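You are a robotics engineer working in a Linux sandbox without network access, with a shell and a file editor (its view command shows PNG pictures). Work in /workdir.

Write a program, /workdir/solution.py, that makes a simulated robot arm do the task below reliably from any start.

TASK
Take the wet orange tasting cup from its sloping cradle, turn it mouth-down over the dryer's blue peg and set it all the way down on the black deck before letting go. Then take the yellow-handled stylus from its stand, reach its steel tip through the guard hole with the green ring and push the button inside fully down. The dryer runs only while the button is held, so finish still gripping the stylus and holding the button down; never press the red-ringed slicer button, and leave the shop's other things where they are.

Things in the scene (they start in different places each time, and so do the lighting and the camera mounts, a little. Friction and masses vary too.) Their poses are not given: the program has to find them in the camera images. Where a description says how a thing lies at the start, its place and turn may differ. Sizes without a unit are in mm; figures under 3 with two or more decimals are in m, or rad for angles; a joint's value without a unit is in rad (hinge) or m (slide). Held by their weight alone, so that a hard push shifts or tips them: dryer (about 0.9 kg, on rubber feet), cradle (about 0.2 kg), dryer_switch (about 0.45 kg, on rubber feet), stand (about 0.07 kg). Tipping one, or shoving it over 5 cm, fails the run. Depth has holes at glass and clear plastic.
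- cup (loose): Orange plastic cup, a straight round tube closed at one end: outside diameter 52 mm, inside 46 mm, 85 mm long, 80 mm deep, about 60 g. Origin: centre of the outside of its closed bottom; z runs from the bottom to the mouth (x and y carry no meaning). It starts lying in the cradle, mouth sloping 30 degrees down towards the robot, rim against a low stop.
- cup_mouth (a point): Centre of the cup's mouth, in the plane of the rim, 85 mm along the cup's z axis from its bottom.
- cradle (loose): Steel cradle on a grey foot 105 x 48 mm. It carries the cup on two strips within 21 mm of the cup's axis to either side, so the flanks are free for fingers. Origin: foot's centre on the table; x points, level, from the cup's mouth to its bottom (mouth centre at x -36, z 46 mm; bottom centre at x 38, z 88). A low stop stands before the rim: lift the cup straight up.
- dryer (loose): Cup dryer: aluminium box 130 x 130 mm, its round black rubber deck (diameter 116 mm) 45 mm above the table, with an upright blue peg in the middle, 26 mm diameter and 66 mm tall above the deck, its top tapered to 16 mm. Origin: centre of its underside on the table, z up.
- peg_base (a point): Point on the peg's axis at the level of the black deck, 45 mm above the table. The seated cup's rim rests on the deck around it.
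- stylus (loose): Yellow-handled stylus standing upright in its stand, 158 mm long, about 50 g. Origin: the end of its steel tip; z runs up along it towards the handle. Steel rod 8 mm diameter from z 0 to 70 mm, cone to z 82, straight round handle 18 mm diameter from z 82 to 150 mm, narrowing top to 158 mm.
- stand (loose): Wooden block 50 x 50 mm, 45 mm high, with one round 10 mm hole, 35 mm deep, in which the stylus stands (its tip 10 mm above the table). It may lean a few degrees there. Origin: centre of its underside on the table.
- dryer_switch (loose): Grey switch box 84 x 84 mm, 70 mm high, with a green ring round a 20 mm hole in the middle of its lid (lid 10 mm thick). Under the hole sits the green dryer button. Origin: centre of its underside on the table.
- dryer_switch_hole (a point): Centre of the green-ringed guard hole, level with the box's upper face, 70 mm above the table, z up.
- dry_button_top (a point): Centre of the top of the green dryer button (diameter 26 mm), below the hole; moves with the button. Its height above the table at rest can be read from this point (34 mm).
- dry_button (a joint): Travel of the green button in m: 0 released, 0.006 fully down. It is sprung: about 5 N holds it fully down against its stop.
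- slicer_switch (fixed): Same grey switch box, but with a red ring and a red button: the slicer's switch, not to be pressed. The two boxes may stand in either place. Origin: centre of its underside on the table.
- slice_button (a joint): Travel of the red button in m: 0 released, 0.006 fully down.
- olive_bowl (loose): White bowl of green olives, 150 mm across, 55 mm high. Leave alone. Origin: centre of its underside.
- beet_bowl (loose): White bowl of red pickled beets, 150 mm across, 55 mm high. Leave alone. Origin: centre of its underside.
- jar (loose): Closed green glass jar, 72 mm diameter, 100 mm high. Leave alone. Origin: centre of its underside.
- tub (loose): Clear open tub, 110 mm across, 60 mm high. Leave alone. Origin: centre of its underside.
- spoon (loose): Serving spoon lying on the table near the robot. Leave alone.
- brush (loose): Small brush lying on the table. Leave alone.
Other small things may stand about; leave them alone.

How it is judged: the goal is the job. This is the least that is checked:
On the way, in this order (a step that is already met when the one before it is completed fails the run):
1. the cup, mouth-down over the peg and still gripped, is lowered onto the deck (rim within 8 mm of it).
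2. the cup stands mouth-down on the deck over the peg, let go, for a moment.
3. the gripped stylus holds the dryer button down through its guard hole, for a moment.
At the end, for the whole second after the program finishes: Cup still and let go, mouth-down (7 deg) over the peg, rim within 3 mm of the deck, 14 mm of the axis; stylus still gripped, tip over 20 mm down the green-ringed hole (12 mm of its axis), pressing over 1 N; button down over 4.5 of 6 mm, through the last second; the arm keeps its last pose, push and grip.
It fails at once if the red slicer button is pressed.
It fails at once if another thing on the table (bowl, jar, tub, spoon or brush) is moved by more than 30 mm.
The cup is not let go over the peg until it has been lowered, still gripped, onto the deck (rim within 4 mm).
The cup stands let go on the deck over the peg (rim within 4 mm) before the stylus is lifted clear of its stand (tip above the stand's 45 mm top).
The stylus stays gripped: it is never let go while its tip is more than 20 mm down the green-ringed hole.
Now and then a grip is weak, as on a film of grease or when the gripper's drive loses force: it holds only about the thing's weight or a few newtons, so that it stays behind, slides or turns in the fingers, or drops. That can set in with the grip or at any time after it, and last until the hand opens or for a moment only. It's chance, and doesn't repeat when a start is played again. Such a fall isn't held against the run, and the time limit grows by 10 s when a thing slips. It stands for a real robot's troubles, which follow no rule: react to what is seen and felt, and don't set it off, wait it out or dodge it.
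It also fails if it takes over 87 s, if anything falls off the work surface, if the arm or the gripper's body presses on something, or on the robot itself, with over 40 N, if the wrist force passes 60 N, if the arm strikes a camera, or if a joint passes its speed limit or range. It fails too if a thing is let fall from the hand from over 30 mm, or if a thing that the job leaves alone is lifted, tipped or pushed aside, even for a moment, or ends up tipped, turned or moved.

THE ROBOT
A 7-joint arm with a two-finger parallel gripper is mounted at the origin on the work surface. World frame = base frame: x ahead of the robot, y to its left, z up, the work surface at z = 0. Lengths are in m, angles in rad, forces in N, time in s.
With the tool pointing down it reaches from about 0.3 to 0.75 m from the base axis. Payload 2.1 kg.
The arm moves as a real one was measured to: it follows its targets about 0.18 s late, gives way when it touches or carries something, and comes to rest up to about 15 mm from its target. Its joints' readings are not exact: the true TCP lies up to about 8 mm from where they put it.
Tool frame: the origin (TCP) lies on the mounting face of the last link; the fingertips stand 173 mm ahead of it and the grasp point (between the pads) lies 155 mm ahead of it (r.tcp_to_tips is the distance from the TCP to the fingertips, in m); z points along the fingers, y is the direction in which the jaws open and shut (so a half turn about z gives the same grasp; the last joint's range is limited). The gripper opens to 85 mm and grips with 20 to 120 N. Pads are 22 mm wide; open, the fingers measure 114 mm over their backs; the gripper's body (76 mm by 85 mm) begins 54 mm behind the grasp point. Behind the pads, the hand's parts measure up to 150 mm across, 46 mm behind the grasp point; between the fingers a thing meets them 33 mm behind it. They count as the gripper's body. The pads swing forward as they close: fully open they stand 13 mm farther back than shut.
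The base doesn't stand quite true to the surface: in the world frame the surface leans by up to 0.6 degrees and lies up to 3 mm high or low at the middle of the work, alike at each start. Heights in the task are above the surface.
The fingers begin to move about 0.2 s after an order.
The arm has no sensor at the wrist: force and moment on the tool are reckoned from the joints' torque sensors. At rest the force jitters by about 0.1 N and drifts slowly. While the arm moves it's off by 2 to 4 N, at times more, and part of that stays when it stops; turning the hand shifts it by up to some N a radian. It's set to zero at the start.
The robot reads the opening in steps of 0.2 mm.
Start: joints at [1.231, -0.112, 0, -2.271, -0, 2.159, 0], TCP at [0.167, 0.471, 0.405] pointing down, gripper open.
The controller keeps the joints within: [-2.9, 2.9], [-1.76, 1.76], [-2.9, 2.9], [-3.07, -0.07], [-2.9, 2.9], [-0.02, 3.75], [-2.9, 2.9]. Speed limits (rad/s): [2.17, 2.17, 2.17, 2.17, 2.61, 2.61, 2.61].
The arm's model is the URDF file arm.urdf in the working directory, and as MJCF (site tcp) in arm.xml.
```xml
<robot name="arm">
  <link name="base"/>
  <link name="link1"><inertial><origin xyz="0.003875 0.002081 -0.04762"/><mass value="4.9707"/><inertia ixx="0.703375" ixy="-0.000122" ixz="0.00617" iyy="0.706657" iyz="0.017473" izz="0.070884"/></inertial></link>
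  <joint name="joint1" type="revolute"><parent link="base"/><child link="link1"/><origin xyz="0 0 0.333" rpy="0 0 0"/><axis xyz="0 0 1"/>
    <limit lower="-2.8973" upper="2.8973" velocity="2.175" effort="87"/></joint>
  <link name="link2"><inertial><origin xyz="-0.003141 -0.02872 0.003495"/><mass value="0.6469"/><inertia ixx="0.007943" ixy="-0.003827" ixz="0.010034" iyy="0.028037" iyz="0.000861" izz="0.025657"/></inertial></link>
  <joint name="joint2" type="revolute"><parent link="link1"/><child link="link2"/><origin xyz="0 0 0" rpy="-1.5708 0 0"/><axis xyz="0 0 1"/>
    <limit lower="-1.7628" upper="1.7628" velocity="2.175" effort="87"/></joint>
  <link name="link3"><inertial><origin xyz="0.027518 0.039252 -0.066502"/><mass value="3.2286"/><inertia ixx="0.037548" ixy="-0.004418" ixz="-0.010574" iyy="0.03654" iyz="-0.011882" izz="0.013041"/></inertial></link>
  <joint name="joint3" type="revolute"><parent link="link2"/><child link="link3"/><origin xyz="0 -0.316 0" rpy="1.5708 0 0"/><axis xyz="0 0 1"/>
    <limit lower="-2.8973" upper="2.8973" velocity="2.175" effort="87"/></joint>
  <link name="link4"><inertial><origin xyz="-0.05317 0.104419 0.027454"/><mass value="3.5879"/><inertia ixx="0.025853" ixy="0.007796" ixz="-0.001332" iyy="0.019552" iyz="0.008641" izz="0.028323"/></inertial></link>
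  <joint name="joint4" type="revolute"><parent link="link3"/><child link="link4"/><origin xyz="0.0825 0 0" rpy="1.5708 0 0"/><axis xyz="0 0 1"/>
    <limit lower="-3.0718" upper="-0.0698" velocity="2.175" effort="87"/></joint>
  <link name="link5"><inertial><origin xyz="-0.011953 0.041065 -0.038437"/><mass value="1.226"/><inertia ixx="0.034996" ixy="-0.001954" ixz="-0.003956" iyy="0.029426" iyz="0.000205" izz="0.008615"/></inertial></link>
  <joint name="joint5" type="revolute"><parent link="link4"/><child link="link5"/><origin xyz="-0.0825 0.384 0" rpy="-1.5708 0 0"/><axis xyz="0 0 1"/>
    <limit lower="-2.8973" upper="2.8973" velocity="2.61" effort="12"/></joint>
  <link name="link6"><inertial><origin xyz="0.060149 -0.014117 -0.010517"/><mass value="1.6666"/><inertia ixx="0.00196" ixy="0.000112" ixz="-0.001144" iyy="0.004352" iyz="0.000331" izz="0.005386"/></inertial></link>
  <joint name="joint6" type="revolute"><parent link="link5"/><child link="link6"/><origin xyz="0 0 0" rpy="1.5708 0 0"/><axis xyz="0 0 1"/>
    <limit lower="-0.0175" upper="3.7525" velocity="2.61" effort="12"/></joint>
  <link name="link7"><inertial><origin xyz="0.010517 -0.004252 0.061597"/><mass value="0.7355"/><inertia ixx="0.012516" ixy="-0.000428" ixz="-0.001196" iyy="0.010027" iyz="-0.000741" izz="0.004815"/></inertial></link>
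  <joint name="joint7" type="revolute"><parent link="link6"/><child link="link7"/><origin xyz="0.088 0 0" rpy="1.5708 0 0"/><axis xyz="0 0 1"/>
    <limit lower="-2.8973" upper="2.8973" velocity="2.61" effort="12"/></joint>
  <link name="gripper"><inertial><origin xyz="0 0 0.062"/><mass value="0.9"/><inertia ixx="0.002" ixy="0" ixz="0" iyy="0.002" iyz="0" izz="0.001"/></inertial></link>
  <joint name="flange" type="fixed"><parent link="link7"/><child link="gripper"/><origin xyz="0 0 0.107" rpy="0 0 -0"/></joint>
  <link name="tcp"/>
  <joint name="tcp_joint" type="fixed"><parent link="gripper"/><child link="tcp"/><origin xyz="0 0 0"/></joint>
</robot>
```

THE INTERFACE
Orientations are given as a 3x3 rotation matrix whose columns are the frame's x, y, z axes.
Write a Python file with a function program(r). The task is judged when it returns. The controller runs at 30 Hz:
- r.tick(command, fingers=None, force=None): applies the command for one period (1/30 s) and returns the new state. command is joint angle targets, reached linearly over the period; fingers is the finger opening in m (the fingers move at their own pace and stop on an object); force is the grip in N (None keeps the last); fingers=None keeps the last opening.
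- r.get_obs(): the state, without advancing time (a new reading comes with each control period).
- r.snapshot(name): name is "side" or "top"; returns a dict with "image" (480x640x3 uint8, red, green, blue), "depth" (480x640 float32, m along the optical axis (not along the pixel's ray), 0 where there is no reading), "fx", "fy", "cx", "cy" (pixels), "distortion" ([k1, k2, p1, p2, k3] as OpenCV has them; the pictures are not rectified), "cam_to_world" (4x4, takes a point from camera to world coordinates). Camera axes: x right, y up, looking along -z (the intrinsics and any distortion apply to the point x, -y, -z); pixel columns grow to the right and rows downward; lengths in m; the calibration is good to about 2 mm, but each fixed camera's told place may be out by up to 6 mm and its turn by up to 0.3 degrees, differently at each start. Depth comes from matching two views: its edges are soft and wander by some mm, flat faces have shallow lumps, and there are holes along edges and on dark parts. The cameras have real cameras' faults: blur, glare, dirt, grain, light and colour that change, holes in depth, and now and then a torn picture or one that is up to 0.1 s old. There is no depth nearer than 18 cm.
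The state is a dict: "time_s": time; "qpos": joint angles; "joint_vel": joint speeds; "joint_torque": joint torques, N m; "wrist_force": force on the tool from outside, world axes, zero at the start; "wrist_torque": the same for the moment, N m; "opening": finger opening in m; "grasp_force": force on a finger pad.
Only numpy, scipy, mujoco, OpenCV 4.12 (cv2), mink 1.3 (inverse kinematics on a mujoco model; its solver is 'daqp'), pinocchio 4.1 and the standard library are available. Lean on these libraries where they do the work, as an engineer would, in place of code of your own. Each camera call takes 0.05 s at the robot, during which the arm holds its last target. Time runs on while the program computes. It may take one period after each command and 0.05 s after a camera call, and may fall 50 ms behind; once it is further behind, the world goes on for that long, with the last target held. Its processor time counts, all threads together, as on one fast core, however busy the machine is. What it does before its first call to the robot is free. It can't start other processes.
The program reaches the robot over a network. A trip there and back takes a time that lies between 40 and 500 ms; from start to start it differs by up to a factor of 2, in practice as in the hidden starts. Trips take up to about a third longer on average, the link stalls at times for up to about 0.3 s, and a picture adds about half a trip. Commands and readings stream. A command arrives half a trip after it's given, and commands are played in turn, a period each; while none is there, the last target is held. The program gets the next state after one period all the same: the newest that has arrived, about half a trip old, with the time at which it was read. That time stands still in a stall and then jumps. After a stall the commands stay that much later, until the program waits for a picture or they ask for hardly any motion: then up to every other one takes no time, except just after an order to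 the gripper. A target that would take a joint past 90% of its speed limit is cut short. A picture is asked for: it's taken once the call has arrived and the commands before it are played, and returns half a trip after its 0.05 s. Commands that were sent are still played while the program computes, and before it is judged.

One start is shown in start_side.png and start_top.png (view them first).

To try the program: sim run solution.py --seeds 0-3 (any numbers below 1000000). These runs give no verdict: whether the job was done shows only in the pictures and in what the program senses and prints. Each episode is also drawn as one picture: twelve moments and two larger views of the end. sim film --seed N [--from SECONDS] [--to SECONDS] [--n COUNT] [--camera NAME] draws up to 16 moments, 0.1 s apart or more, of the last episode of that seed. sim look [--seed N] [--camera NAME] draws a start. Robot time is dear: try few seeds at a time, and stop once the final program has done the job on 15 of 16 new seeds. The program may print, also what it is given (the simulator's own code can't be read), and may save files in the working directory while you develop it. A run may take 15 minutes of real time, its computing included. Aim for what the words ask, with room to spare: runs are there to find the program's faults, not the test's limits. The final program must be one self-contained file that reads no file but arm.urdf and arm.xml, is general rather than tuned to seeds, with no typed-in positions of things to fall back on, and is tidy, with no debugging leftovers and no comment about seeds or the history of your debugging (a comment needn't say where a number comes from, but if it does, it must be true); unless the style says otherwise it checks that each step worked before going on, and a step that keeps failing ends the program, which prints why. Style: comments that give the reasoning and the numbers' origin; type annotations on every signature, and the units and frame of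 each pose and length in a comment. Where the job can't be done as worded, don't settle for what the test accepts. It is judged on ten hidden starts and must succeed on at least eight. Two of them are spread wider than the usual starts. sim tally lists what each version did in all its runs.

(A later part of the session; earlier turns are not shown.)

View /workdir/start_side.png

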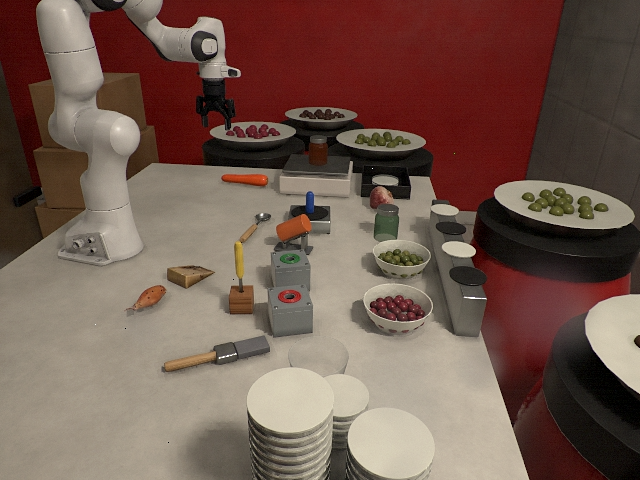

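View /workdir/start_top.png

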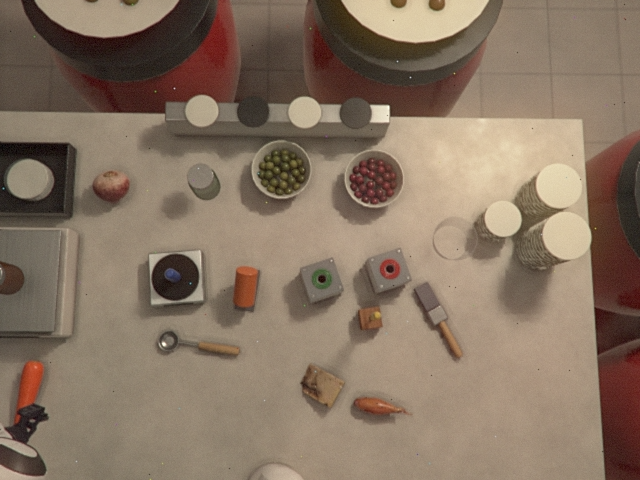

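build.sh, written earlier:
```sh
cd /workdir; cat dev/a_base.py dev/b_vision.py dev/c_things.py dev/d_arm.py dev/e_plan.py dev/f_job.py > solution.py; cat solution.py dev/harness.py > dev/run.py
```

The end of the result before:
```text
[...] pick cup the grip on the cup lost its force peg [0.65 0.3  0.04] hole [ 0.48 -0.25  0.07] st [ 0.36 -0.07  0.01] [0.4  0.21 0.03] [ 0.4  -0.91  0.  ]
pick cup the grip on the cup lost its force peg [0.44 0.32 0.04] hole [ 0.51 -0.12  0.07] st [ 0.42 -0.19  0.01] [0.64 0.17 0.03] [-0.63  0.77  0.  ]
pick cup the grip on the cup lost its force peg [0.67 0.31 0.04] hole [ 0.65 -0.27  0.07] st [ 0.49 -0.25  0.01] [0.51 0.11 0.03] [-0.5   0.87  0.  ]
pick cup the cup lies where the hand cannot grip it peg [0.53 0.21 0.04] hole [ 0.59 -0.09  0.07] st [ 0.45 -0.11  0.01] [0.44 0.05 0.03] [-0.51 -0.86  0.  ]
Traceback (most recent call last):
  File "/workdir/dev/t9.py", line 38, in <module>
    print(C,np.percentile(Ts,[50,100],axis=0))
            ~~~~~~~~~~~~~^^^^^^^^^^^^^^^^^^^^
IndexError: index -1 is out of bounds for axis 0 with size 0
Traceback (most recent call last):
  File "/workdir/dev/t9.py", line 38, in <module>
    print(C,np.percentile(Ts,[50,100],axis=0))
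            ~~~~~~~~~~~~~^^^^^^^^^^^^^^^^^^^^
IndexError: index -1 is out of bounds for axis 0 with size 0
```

```bash
cd /workdir; sed -i 's/grasp_force=0)/grasp_force=80)/' dev/fake.py; python - <<'E'
import sys; sys.path.insert(0,'dev'); from edit import sub
sub('dev/e_plan.py',("(25, 35, 45, 55, 65)","(25, 35, 45, 55, 65, 75, 85)"),("(0, 25, 45, 55, 65)","(0, 25, 45, 55, 65, 75, 85)"))
sub('dev/f_job.py',
(("    def travel(","        def gap("),'''    def way(self, q: Array, carried: Thing | None) -> CubicSpline | None:
        """The lowest path to joint angles (rad) that clears everything, or None."""
        arm = self.arm
        boxes = hand_boxes(arm.state["opening"]) + [WRIST]
        if carried is None:  # the fingers move on the way
            boxes += hand_boxes(arm.fingers)[:4]

'''),
(("                if carried is None:\n                    arm.follow","    def hand_for"),'''                return path
        return None

    def travel(self, path: CubicSpline | None, carried: Thing | None) -> None:
        """Run along a planned way; gently with a load, and stopping if it falls."""
        if path is None:
            raise StepFailed("there is no clear way for the arm")
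        if carried is None:
            self.arm.follow(path, 0.3)
        else:
            self.arm.follow(path, 0.2, lambda: not self.arm.holding)
            self.require_grip(carried)

'''),
('''            try:
                self.travel(q, None)
            except StepFailed:
                continue
''','''            if (path := self.way(q, None)) is None:
                continue
            self.travel(path, None)
'''),
("self.travel(self.park, None)","self.travel(self.way(self.park, None), None)"),
("self.travel(arm.nearby(above, arm.q), thing)","self.travel(self.way(arm.nearby(above, arm.q), thing), thing)"),
(("    def pick(","        before = arm.lift_force\n        if not arm.move(hand, 0.08"),'''    def approach(self, thing: Thing) -> Array:
        """Choose a grasp, bring the open hand to its stand-off, and return the grasp's hand pose."""
        arm, pose = self.arm, self.poses[thing.name]
        obstacles = self.obstacles(pose[:3, 3], thing)
        upright = pose[2, 2] > 0.97  # then the hand will keep its lean, and the cameras must cope with it
        candidates = [(cost + upright * blindness(hand, self.scene.cameras), hand) for hand, cost in grasps(thing, pose)]
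        options: list[tuple[float, Array, Array, float]] = []
        for cost, hand in sorted(candidates, key=first):
            if len(options) >= 4 and cost > sorted(options, key=first)[3][0]:
                break  # none of the rest can be among the best four
            q = arm.posture(hand @ pose_of(-STAND_OFF * UP))
            if q is None or arm.posture(hand) is None:
                continue
            for spare, extra in ((FINGER_ROOM, 0.0), (0.014, 1.0)):  # m; open less only where it is tight
                opening = min(2 * thing.radius + spare, OPEN)
                boxes = hand_boxes(opening) + [WRIST]
                gap = min(clearance(hand, boxes, obstacles), lowest(hand, boxes[2:]),
                          clearance(hand @ pose_of(-STAND_OFF / 2 * UP), boxes, obstacles))
                if (total := cost + extra + effort(q, arm.q) + crowding(gap)) < np.inf:
                    options.append((total, hand, q, opening))
                if crowding(gap) == 0:
                    break
        for _, hand, q, opening in sorted(options, key=first)[:4]:
            arm.fingers, arm.grip_force = opening, GENTLE
            if (path := self.way(q, None)) is not None:
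                self.travel(path, None)
                arm.settle()
                return hand
        raise StepFailed(f"the {thing.name} lies where the hand cannot grip it")

    def pick(self, thing: Thing) -> None:
        """Grip a thing where it rests, lift it clear and see that it came along."""
        arm, pose = self.arm, self.poses[thing.name]
        hand = self.approach(thing)
'''),
(("        cost, q = min(options, key=lambda option: option[0], default","        arm.settle()\n\n        for _ in range(4)"),'''        ways = (self.way(q, thing) for cost, q in sorted(options, key=first)[:4] if cost < np.inf)
        self.travel(next((path for path in ways if path is not None), None), thing)
        arm.push(apply(arm.at(arm.q) @ self.in_hand, thing.middle), -thing.weight)
'''),
("key=lambda option: option[0]","key=first"),
("0.0, 20.0\n","0.0, GENTLE\n"),("thing.radius + 0.033, OPEN), 20.0)","thing.radius + FINGER_ROOM, OPEN), GENTLE)"),
("HOVER =","FINGER_ROOM = 0.033  # m that the fingers open wider than a thing: all there is for the cup\nHOVER ="))
sub('dev/d_arm.py',("STILL = np","GENTLE = 20.0  # N, the gripper's least force\nSTILL = np"),("OPEN, 20.0","OPEN, GENTLE"))
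sub('dev/c_things.py',("key=lambda found: found[0]","key=first"),("key=lambda f: f[0]","key=first"))
sub('dev/a_base.py',("from typing import Any","from operator import itemgetter\nfrom typing import Any"),("UP = np.array([0.0, 0.0, 1.0])\n","UP = np.array([0.0, 0.0, 1.0])\nfirst = itemgetter(0)  # for sorting (cost, ...) tuples\n"))
sub('dev/t9.py',("j.travel(q,None)","j.travel(j.way(q,None),None)"),("j.travel(j.park,None)","j.travel(j.way(j.park,None),None)"))
E
sh dev/build.sh; export OMP_NUM_THREADS=1; python dev/t9.py wide > /tmp/a & python dev/t9.py drop > /tmp/b; wait; tail -n 40 /tmp/a /tmp/b
```

```text
==> /tmp/a <==
lower cup the pose is out of the arm's reach peg [0.66 0.23 0.04] hole [ 0.59 -0.35  0.07] st [ 0.38 -0.07  0.01] [0.66 0.23 0.04] [ 0. -0.  1.]
lower cup the pose is out of the arm's reach peg [0.66 0.23 0.04] hole [ 0.48 -0.29  0.07] st [ 0.51 -0.14  0.01] [0.66 0.23 0.04] [ 0. -0.  1.]
lower cup the arm has no path to its next pose peg [0.65 0.24 0.04] hole [ 0.57 -0.2   0.07] st [ 0.39 -0.1   0.01] [0.65 0.24 0.04] [ 0. -0.  1.]
lower cup the arm has no path to its next pose peg [0.6  0.29 0.04] hole [ 0.59 -0.1   0.07] st [ 0.36 -0.25  0.01] [0.6  0.29 0.04] [ 0. -0.  1.]
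lower cup the pose is out of the arm's reach peg [0.62 0.29 0.04] hole [ 0.6  -0.16  0.07] st [ 0.4  -0.14  0.01] [0.62 0.29 0.04] [ 0. -0.  1.]
lower cup the arm has no path to its next pose peg [0.56 0.32 0.04] hole [ 0.49 -0.28  0.07] st [ 0.42 -0.11  0.01] [0.56 0.32 0.04] [0. 0. 1.]
lower cup the pose is out of the arm's reach peg [0.63 0.27 0.04] hole [ 0.67 -0.28  0.07] st [ 0.43 -0.21  0.01] [0.63 0.27 0.04] [ 0. -0.  1.]
Counter({'ok': 113, 'lowercup': 7, 'skip': 7}) [[30.13  1.39]
 [32.53  1.88]]

==> /tmp/b <==
lower cup the pose is out of the arm's reach peg [0.59 0.23 0.04] hole [ 0.46 -0.37  0.07] st [ 0.46 -0.1   0.01] [0.59 0.23 0.04] [ 0. -0.  1.]
lower cup the pose is out of the arm's reach peg [0.59 0.26 0.04] hole [ 0.68 -0.08  0.07] st [ 0.48 -0.18  0.01] [0.59 0.26 0.04] [ 0. -0.  1.]
pick stylus the stylus lies where the hand cannot grip it peg [0.44 0.28 0.04] hole [ 0.55 -0.25  0.07] st [ 0.54 -0.11  0.01] [ 0.47 -0.07  0.01] [0.98 0.2  0.  ]
lower cup the arm has no path to its next pose peg [0.66 0.21 0.04] hole [ 0.48 -0.34  0.07] st [ 0.37 -0.08  0.01] [0.66 0.21 0.04] [ 0. -0.  1.]
pick stylus the stylus lies where the hand cannot grip it peg [0.62 0.21 0.04] hole [ 0.61 -0.27  0.07] st [ 0.39 -0.05  0.01] [ 0.38 -0.3   0.01] [0.99 0.16 0.  ]
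pick stylus the stylus lies where the hand cannot grip it peg [0.65 0.24 0.04] hole [ 0.49 -0.07  0.07] st [ 0.51 -0.25  0.01] [ 0.34 -0.23  0.01] [0.84 0.55 0.  ]
pick stylus the stylus lies where the hand cannot grip it peg [0.62 0.2  0.04] hole [ 0.54 -0.28  0.07] st [ 0.37 -0.16  0.01] [ 0.5  -0.16  0.01] [ 0.83 -0.56 -0.  ]
park stylus there is no clear way for the arm peg [0.62 0.29 0.04] hole [ 0.64 -0.2   0.07] st [ 0.37 -0.08  0.01] [ 0.37 -0.08  0.01] [0. 0. 1.]
pick stylus the stylus lies where the hand cannot grip it peg [0.56 0.28 0.04] hole [ 0.51 -0.12  0.07] st [ 0.39 -0.05  0.01] [ 0.67 -0.28  0.01] [-0.9   0.43  0.  ]
pick stylus the stylus lies where the hand cannot grip it peg [0.68 0.25 0.04] hole [ 0.64 -0.24  0.07] st [ 0.53 -0.08  0.01] [ 0.49 -0.42  0.01] [0.61 0.8  0.  ]
pick stylus the stylus lies where the hand cannot grip it peg [0.63 0.24 0.04] hole [ 0.46 -0.31  0.07] st [ 0.47 -0.13  0.01] [ 0.29 -0.27  0.01] [ 0.97  0.25 -0.  ]
pick stylus the stylus lies where the hand cannot grip it peg [0.52 0.28 0.04] hole [ 0.5  -0.33  0.07] st [ 0.33 -0.24  0.01] [ 0.28 -0.32  0.01] [0.95 0.31 0.  ]
park stylus there is no clear way for the arm peg [0.43 0.32 0.04] hole [ 0.47 -0.36  0.07] st [ 0.34 -0.1   0.01] [ 0.34 -0.1   0.01] [0. 0. 1.]
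pick stylus the stylus lies where the hand cannot grip it peg [0.47 0.3  0.04] hole [ 0.65 -0.21  0.07] st [ 0.43 -0.12  0.01] [ 0.54 -0.23  0.01] [-0.41  0.91  0.  ]
pick stylus the stylus lies where the hand cannot grip it peg [0.51 0.3  0.04] hole [ 0.5  -0.24  0.07] st [ 0.37 -0.07  0.01] [ 0.7  -0.14  0.01] [-0.95 -0.32  0.  ]
pick stylus the stylus lies where the hand cannot grip it peg [0.44 0.28 0.04] hole [ 0.67 -0.22  0.07] st [ 0.5  -0.1   0.01] [ 0.53 -0.17  0.01] [ 0.48 -0.87  0.  ]
pick stylus the stylus lies where the hand cannot grip it peg [0.58 0.25 0.04] hole [ 0.48 -0.29  0.07] st [ 0.41 -0.07  0.01] [ 0.5  -0.18  0.01] [-0.26  0.97  0.  ]
pick stylus the stylus lies where the hand cannot grip it peg [0.52 0.38 0.04] hole [ 0.6  -0.29  0.07] st [ 0.38 -0.2   0.01] [ 0.44 -0.24  0.01] [ 0.47 -0.88  0.  ]
pick stylus the stylus lies where the hand cannot grip it peg [0.54 0.26 0.04] hole [ 0.47 -0.35  0.07] st [ 0.49 -0.19  0.01] [ 0.58 -0.24  0.01] [-0.99 -0.11  0.  ]
pick stylus the stylus lies where the hand cannot grip it peg [0.47 0.3  0.04] hole [ 0.51 -0.28  0.07] st [ 0.37 -0.21  0.01] [ 0.68 -0.26  0.01] [-0.93  0.37  0.  ]
pick stylus the stylus lies where the hand cannot grip it peg [0.44 0.38 0.04] hole [ 0.47 -0.15  0.07] st [ 0.38 -0.1   0.01] [ 0.55 -0.36  0.01] [-0.57  0.82  0.  ]
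lower cup the pose is out of the arm's reach peg [0.5  0.35 0.04] hole [ 0.57 -0.35  0.07] st [ 0.35 -0.16  0.01] [0.5  0.35 0.04] [ 0. -0.  1.]
pick stylus the stylus lies where the hand cannot grip it peg [0.46 0.35 0.04] hole [ 0.54 -0.32  0.07] st [ 0.38 -0.09  0.01] [0.47 0.03 0.01] [-0.17 -0.98 -0.  ]
lower cup the pose is out of the arm's reach peg [0.47 0.35 0.04] hole [ 0.53 -0.13  0.07] st [ 0.42 -0.08  0.01] [0.47 0.35 0.04] [ 0. -0.  1.]
lower cup the arm has no path to its next pose peg [0.67 0.19 0.04] hole [ 0.63 -0.26  0.07] st [ 0.51 -0.13  0.01] [0.67 0.19 0.04] [ 0. -0.  1.]
lower cup the pose is out of the arm's reach peg [0.57 0.21 0.04] hole [ 0.64 -0.29  0.07] st [ 0.54 -0.06  0.01] [0.57 0.21 0.04] [ 0. -0.  1.]
pick stylus the stylus lies where the hand cannot grip it peg [0.55 0.35 0.04] hole [ 0.54 -0.18  0.07] st [ 0.44 -0.23  0.01] [ 0.36 -0.25  0.01] [ 0.95 -0.32  0.  ]
pick stylus the stylus lies where the hand cannot grip it peg [0.57 0.38 0.04] hole [ 0.5  -0.24  0.07] st [ 0.46 -0.06  0.01] [ 0.64 -0.35  0.01] [-0.43  0.9   0.  ]
Counter({'ok': 92, 'pickstylus': 19, 'skip': 13, 'lowercup': 7, 'parkstylus': 2}) [[38.18  1.42]
 [41.77  1.74]]
```

```bash
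cd /workdir; python - <<'E'
import sys; sys.path.insert(0,'dev'); from edit import sub
sub('dev/f_job.py',
(('        """Open the fingers and draw','    # ----'),'''        """Open the fingers and raise the hand clear of the thing."""
        arm = self.arm
        arm.wrench = np.zeros(6)
        arm.set_fingers(min(2 * thing.radius + FINGER_ROOM, OPEN), GENTLE)
        arm.move(shifted(arm.hand, LIFT * UP))

'''),
("        arm.move(shifted(arm.at(arm.q), 0.04 * UP))\n",""),
("        arm.wrench = np.zeros(6)\n        self.poses[CUP","        self.poses[CUP"),
("0.075 * (rest","LIFT * (rest"),
("HOVER =","LIFT = 0.075  # m: takes a thing off its seat, or the fingers off a thing, with 30 mm to spare\nHOVER ="),
("if q is None or arm.posture(hand) is None:","if q is None or arm.posture(hand) is None or arm.posture(shifted(hand, LIFT * UP)) is None:"))
sub('dev/e_plan.py',("+ max(q[3] + 1.6, 0) +","+ 2 * max(q[3] + 1.6, 0) +"))
sub('dev/t9.py',("; j.arm.move(shifted(j.arm.hand,.04*UP))",""),("w='park'; ","w='park'; j.arm.move(shifted(j.arm.hand,max(.203-j.arm.hand[2,3],0)*UP)); "),
("print(w,th.name,e,","(w=='pick') and why(th); print(w,th.name,e,"),
("r,j=make(1)","""def why(th):
    ob=j.obstacles(j.poses[th.name][:3,3],th)
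    print('   ',[(round(c*20+ (45 if th is CUP else 0)),j.arm.posture(h) is not None,round(1e3*clearance(h,hand_boxes(2*th.radius+.014)+[WRIST],ob))) for h,c in grasps(th,j.poses[th.name])])
r,j=make(1)"""))
E
sh dev/build.sh; export OMP_NUM_THREADS=1; python dev/t9.py wide > /tmp/a & python dev/t9.py drop > /tmp/b; wait; tail -n 40 /tmp/a /tmp/b | sed 's/True/T/g;s/False/F/g'
```

```text
==> /tmp/a <==
Counter({'ok': 120, 'skip': 5}) [[29.45  1.37]
 [31.77  1.81]]

==> /tmp/b <==
    [(45, T, 0), (45, T, 0), (55, T, 0), (55, T, 0), (65, T, 0), (65, T, 0), (75, T, 0), (75, T, 0), (85, T, 1), (85, T, 1)]
pick stylus the stylus lies where the hand cannot grip it peg [0.68 0.25 0.04] hole [ 0.64 -0.24  0.07] st [ 0.53 -0.08  0.01] [ 0.49 -0.42  0.01] [0.61 0.8  0.  ]
    [(45, T, 0), (45, F, 0), (55, T, 0), (55, F, 0), (65, T, 0), (65, T, 0), (75, T, 0), (75, T, 0), (85, T, 0), (85, T, 0)]
pick stylus the stylus lies where the hand cannot grip it peg [0.63 0.24 0.04] hole [ 0.46 -0.31  0.07] st [ 0.47 -0.13  0.01] [ 0.29 -0.27  0.01] [ 0.97  0.25 -0.  ]
    [(45, T, 0), (45, T, 0), (55, T, 0), (55, T, 0), (65, T, 0), (65, T, 0), (75, T, 0), (75, T, 0), (85, T, 2), (85, T, 2)]
pick stylus the stylus lies where the hand cannot grip it peg [0.52 0.28 0.04] hole [ 0.5  -0.33  0.07] st [ 0.33 -0.24  0.01] [ 0.28 -0.32  0.01] [0.95 0.31 0.  ]
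    [(45, T, 0), (45, F, 0), (55, T, 0), (55, F, 0), (65, T, 0), (65, F, 0), (75, T, 0), (75, F, 0), (85, T, 2), (85, T, 2)]
pick stylus the stylus lies where the hand cannot grip it peg [0.64 0.2  0.04] hole [ 0.65 -0.13  0.07] st [ 0.43 -0.26  0.01] [ 0.42 -0.14  0.01] [0.95 0.32 0.  ]
    [(55, F, 0), (55, F, 0), (45, F, 0), (45, F, 0), (55, F, 0), (55, F, 0), (65, T, 0), (65, T, 0), (75, T, 0), (75, T, 0), (85, F, 4), (85, T, 4)]
pick cup the cup lies where the hand cannot grip it peg [0.58 0.22 0.04] hole [ 0.67 -0.29  0.07] st [ 0.53 -0.09  0.01] [0.6  0.02 0.03] [-0.95 -0.3   0.  ]
    [(45, T, 0), (45, T, 0), (55, T, 0), (55, T, 0), (65, T, 0), (65, T, 0), (75, T, 0), (75, T, 0), (85, T, 0), (85, T, 0)]
pick stylus the stylus lies where the hand cannot grip it peg [0.47 0.3  0.04] hole [ 0.65 -0.21  0.07] st [ 0.43 -0.12  0.01] [ 0.54 -0.23  0.01] [-0.41  0.91  0.  ]
    [(45, T, 0), (45, T, 0), (55, T, 0), (55, T, 0), (65, T, 0), (65, T, 0), (75, T, 0), (75, T, 0), (85, T, 2), (85, T, 2)]
pick stylus the stylus lies where the hand cannot grip it peg [0.51 0.3  0.04] hole [ 0.5  -0.24  0.07] st [ 0.37 -0.07  0.01] [ 0.7  -0.14  0.01] [-0.95 -0.32  0.  ]
    [(45, F, 9), (45, F, 9), (55, F, 0), (55, F, 0), (65, T, 0), (65, T, 0), (75, T, 0), (75, T, 0), (85, T, 0), (85, T, 0)]
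pick stylus the stylus lies where the hand cannot grip it peg [0.44 0.28 0.04] hole [ 0.67 -0.22  0.07] st [ 0.5  -0.1   0.01] [ 0.53 -0.17  0.01] [ 0.48 -0.87  0.  ]
    [(45, T, 0), (45, T, 0), (55, T, 0), (55, T, 0), (65, T, 0), (65, T, 0), (75, T, 0), (75, T, 0), (85, T, 0), (85, T, 0)]
pick stylus the stylus lies where the hand cannot grip it peg [0.58 0.25 0.04] hole [ 0.48 -0.29  0.07] st [ 0.41 -0.07  0.01] [ 0.5  -0.18  0.01] [-0.26  0.97  0.  ]
    [(45, F, 12), (45, F, 12), (55, T, 2), (55, F, 2), (65, T, 0), (65, F, 0), (75, T, 0), (75, F, 0), (85, T, 0), (85, F, 0)]
pick stylus the stylus lies where the hand cannot grip it peg [0.52 0.38 0.04] hole [ 0.6  -0.29  0.07] st [ 0.38 -0.2   0.01] [ 0.44 -0.24  0.01] [ 0.47 -0.88  0.  ]
    [(45, T, 0), (45, F, 0), (55, F, 0), (55, F, 0), (65, T, 0), (65, T, 0), (75, T, 0), (75, T, 0), (85, T, 0), (85, T, 0)]
pick stylus the stylus lies where the hand cannot grip it peg [0.54 0.26 0.04] hole [ 0.47 -0.35  0.07] st [ 0.49 -0.19  0.01] [ 0.58 -0.24  0.01] [-0.99 -0.11  0.  ]
    [(45, F, 0), (45, F, 0), (55, F, 0), (55, F, 0), (65, F, 0), (65, T, 0), (75, F, 0), (75, T, 0), (85, F, 0), (85, T, 0)]
pick stylus the stylus lies where the hand cannot grip it peg [0.47 0.3  0.04] hole [ 0.51 -0.28  0.07] st [ 0.37 -0.21  0.01] [ 0.68 -0.26  0.01] [-0.93  0.37  0.  ]
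    [(45, F, 0), (45, F, 0), (55, T, 0), (55, T, 0), (65, T, 0), (65, T, 0), (75, T, 0), (75, T, 0), (85, T, 0), (85, T, 0)]
pick stylus the stylus lies where the hand cannot grip it peg [0.44 0.38 0.04] hole [ 0.47 -0.15  0.07] st [ 0.38 -0.1   0.01] [ 0.55 -0.36  0.01] [-0.57  0.82  0.  ]
    [(45, F, 28), (45, F, 28), (55, F, 20), (55, F, 20), (65, F, 13), (65, F, 13), (75, T, 6), (75, F, 6), (85, T, 2), (85, F, 2)]
pick stylus the stylus lies where the hand cannot grip it peg [0.43 0.19 0.04] hole [ 0.67 -0.21  0.07] st [ 0.35 -0.25  0.01] [ 0.53 -0.24  0.01] [ 0.76 -0.65  0.  ]
    [(45, T, 0), (45, T, 0), (55, T, 0), (55, T, 0), (65, T, 0), (65, T, 0), (75, T, 0), (75, T, 0), (85, T, 0), (85, T, 0)]
pick stylus the stylus lies where the hand cannot grip it peg [0.46 0.35 0.04] hole [ 0.54 -0.32  0.07] st [ 0.38 -0.09  0.01] [0.47 0.03 0.01] [-0.17 -0.98 -0.  ]
    [(45, T, 1), (45, T, 1), (55, T, 0), (55, T, 0), (65, T, 0), (65, T, 0), (75, T, 0), (75, T, 0), (85, T, 0), (85, T, 0)]
pick stylus the stylus lies where the hand cannot grip it peg [0.57 0.21 0.04] hole [ 0.64 -0.29  0.07] st [ 0.54 -0.06  0.01] [ 0.61 -0.16  0.01] [-0.38 -0.92  0.  ]
    [(45, F, 0), (45, F, 0), (55, T, 0), (55, F, 0), (65, T, 0), (65, F, 0), (75, T, 0), (75, F, 0), (85, T, 0), (85, F, 0)]
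pick stylus the stylus lies where the hand cannot grip it peg [0.52 0.34 0.04] hole [ 0.58 -0.25  0.07] st [ 0.54 -0.08  0.01] [ 0.38 -0.21  0.01] [ 0.81 -0.59  0.  ]
    [(45, T, 0), (45, F, 0), (55, T, 0), (55, F, 0), (65, T, 0), (65, F, 0), (75, T, 0), (75, F, 0), (85, T, 0), (85, F, 0)]
pick stylus the stylus lies where the hand cannot grip it peg [0.45 0.24 0.04] hole [ 0.68 -0.17  0.07] st [ 0.47 -0.16  0.01] [ 0.32 -0.15  0.01] [ 0.92 -0.39  0.  ]
    [(45, F, 124), (45, F, 124), (55, F, 122), (55, F, 122), (65, F, 121), (65, F, 121), (75, F, 120), (75, F, 120), (85, F, 119), (85, F, 119)]
pick stylus the stylus lies where the hand cannot grip it peg [0.63 0.32 0.04] hole [ 0.47 -0.29  0.07] st [ 0.54 -0.17  0.01] [ 0.48 -0.11  0.01] [-0.87  0.5   0.  ]
Counter({'ok': 96, 'pickstylus': 23, 'skip': 13, 'pickcup': 1}) [[38.88  1.4 ]
 [42.7   2.79]]
```

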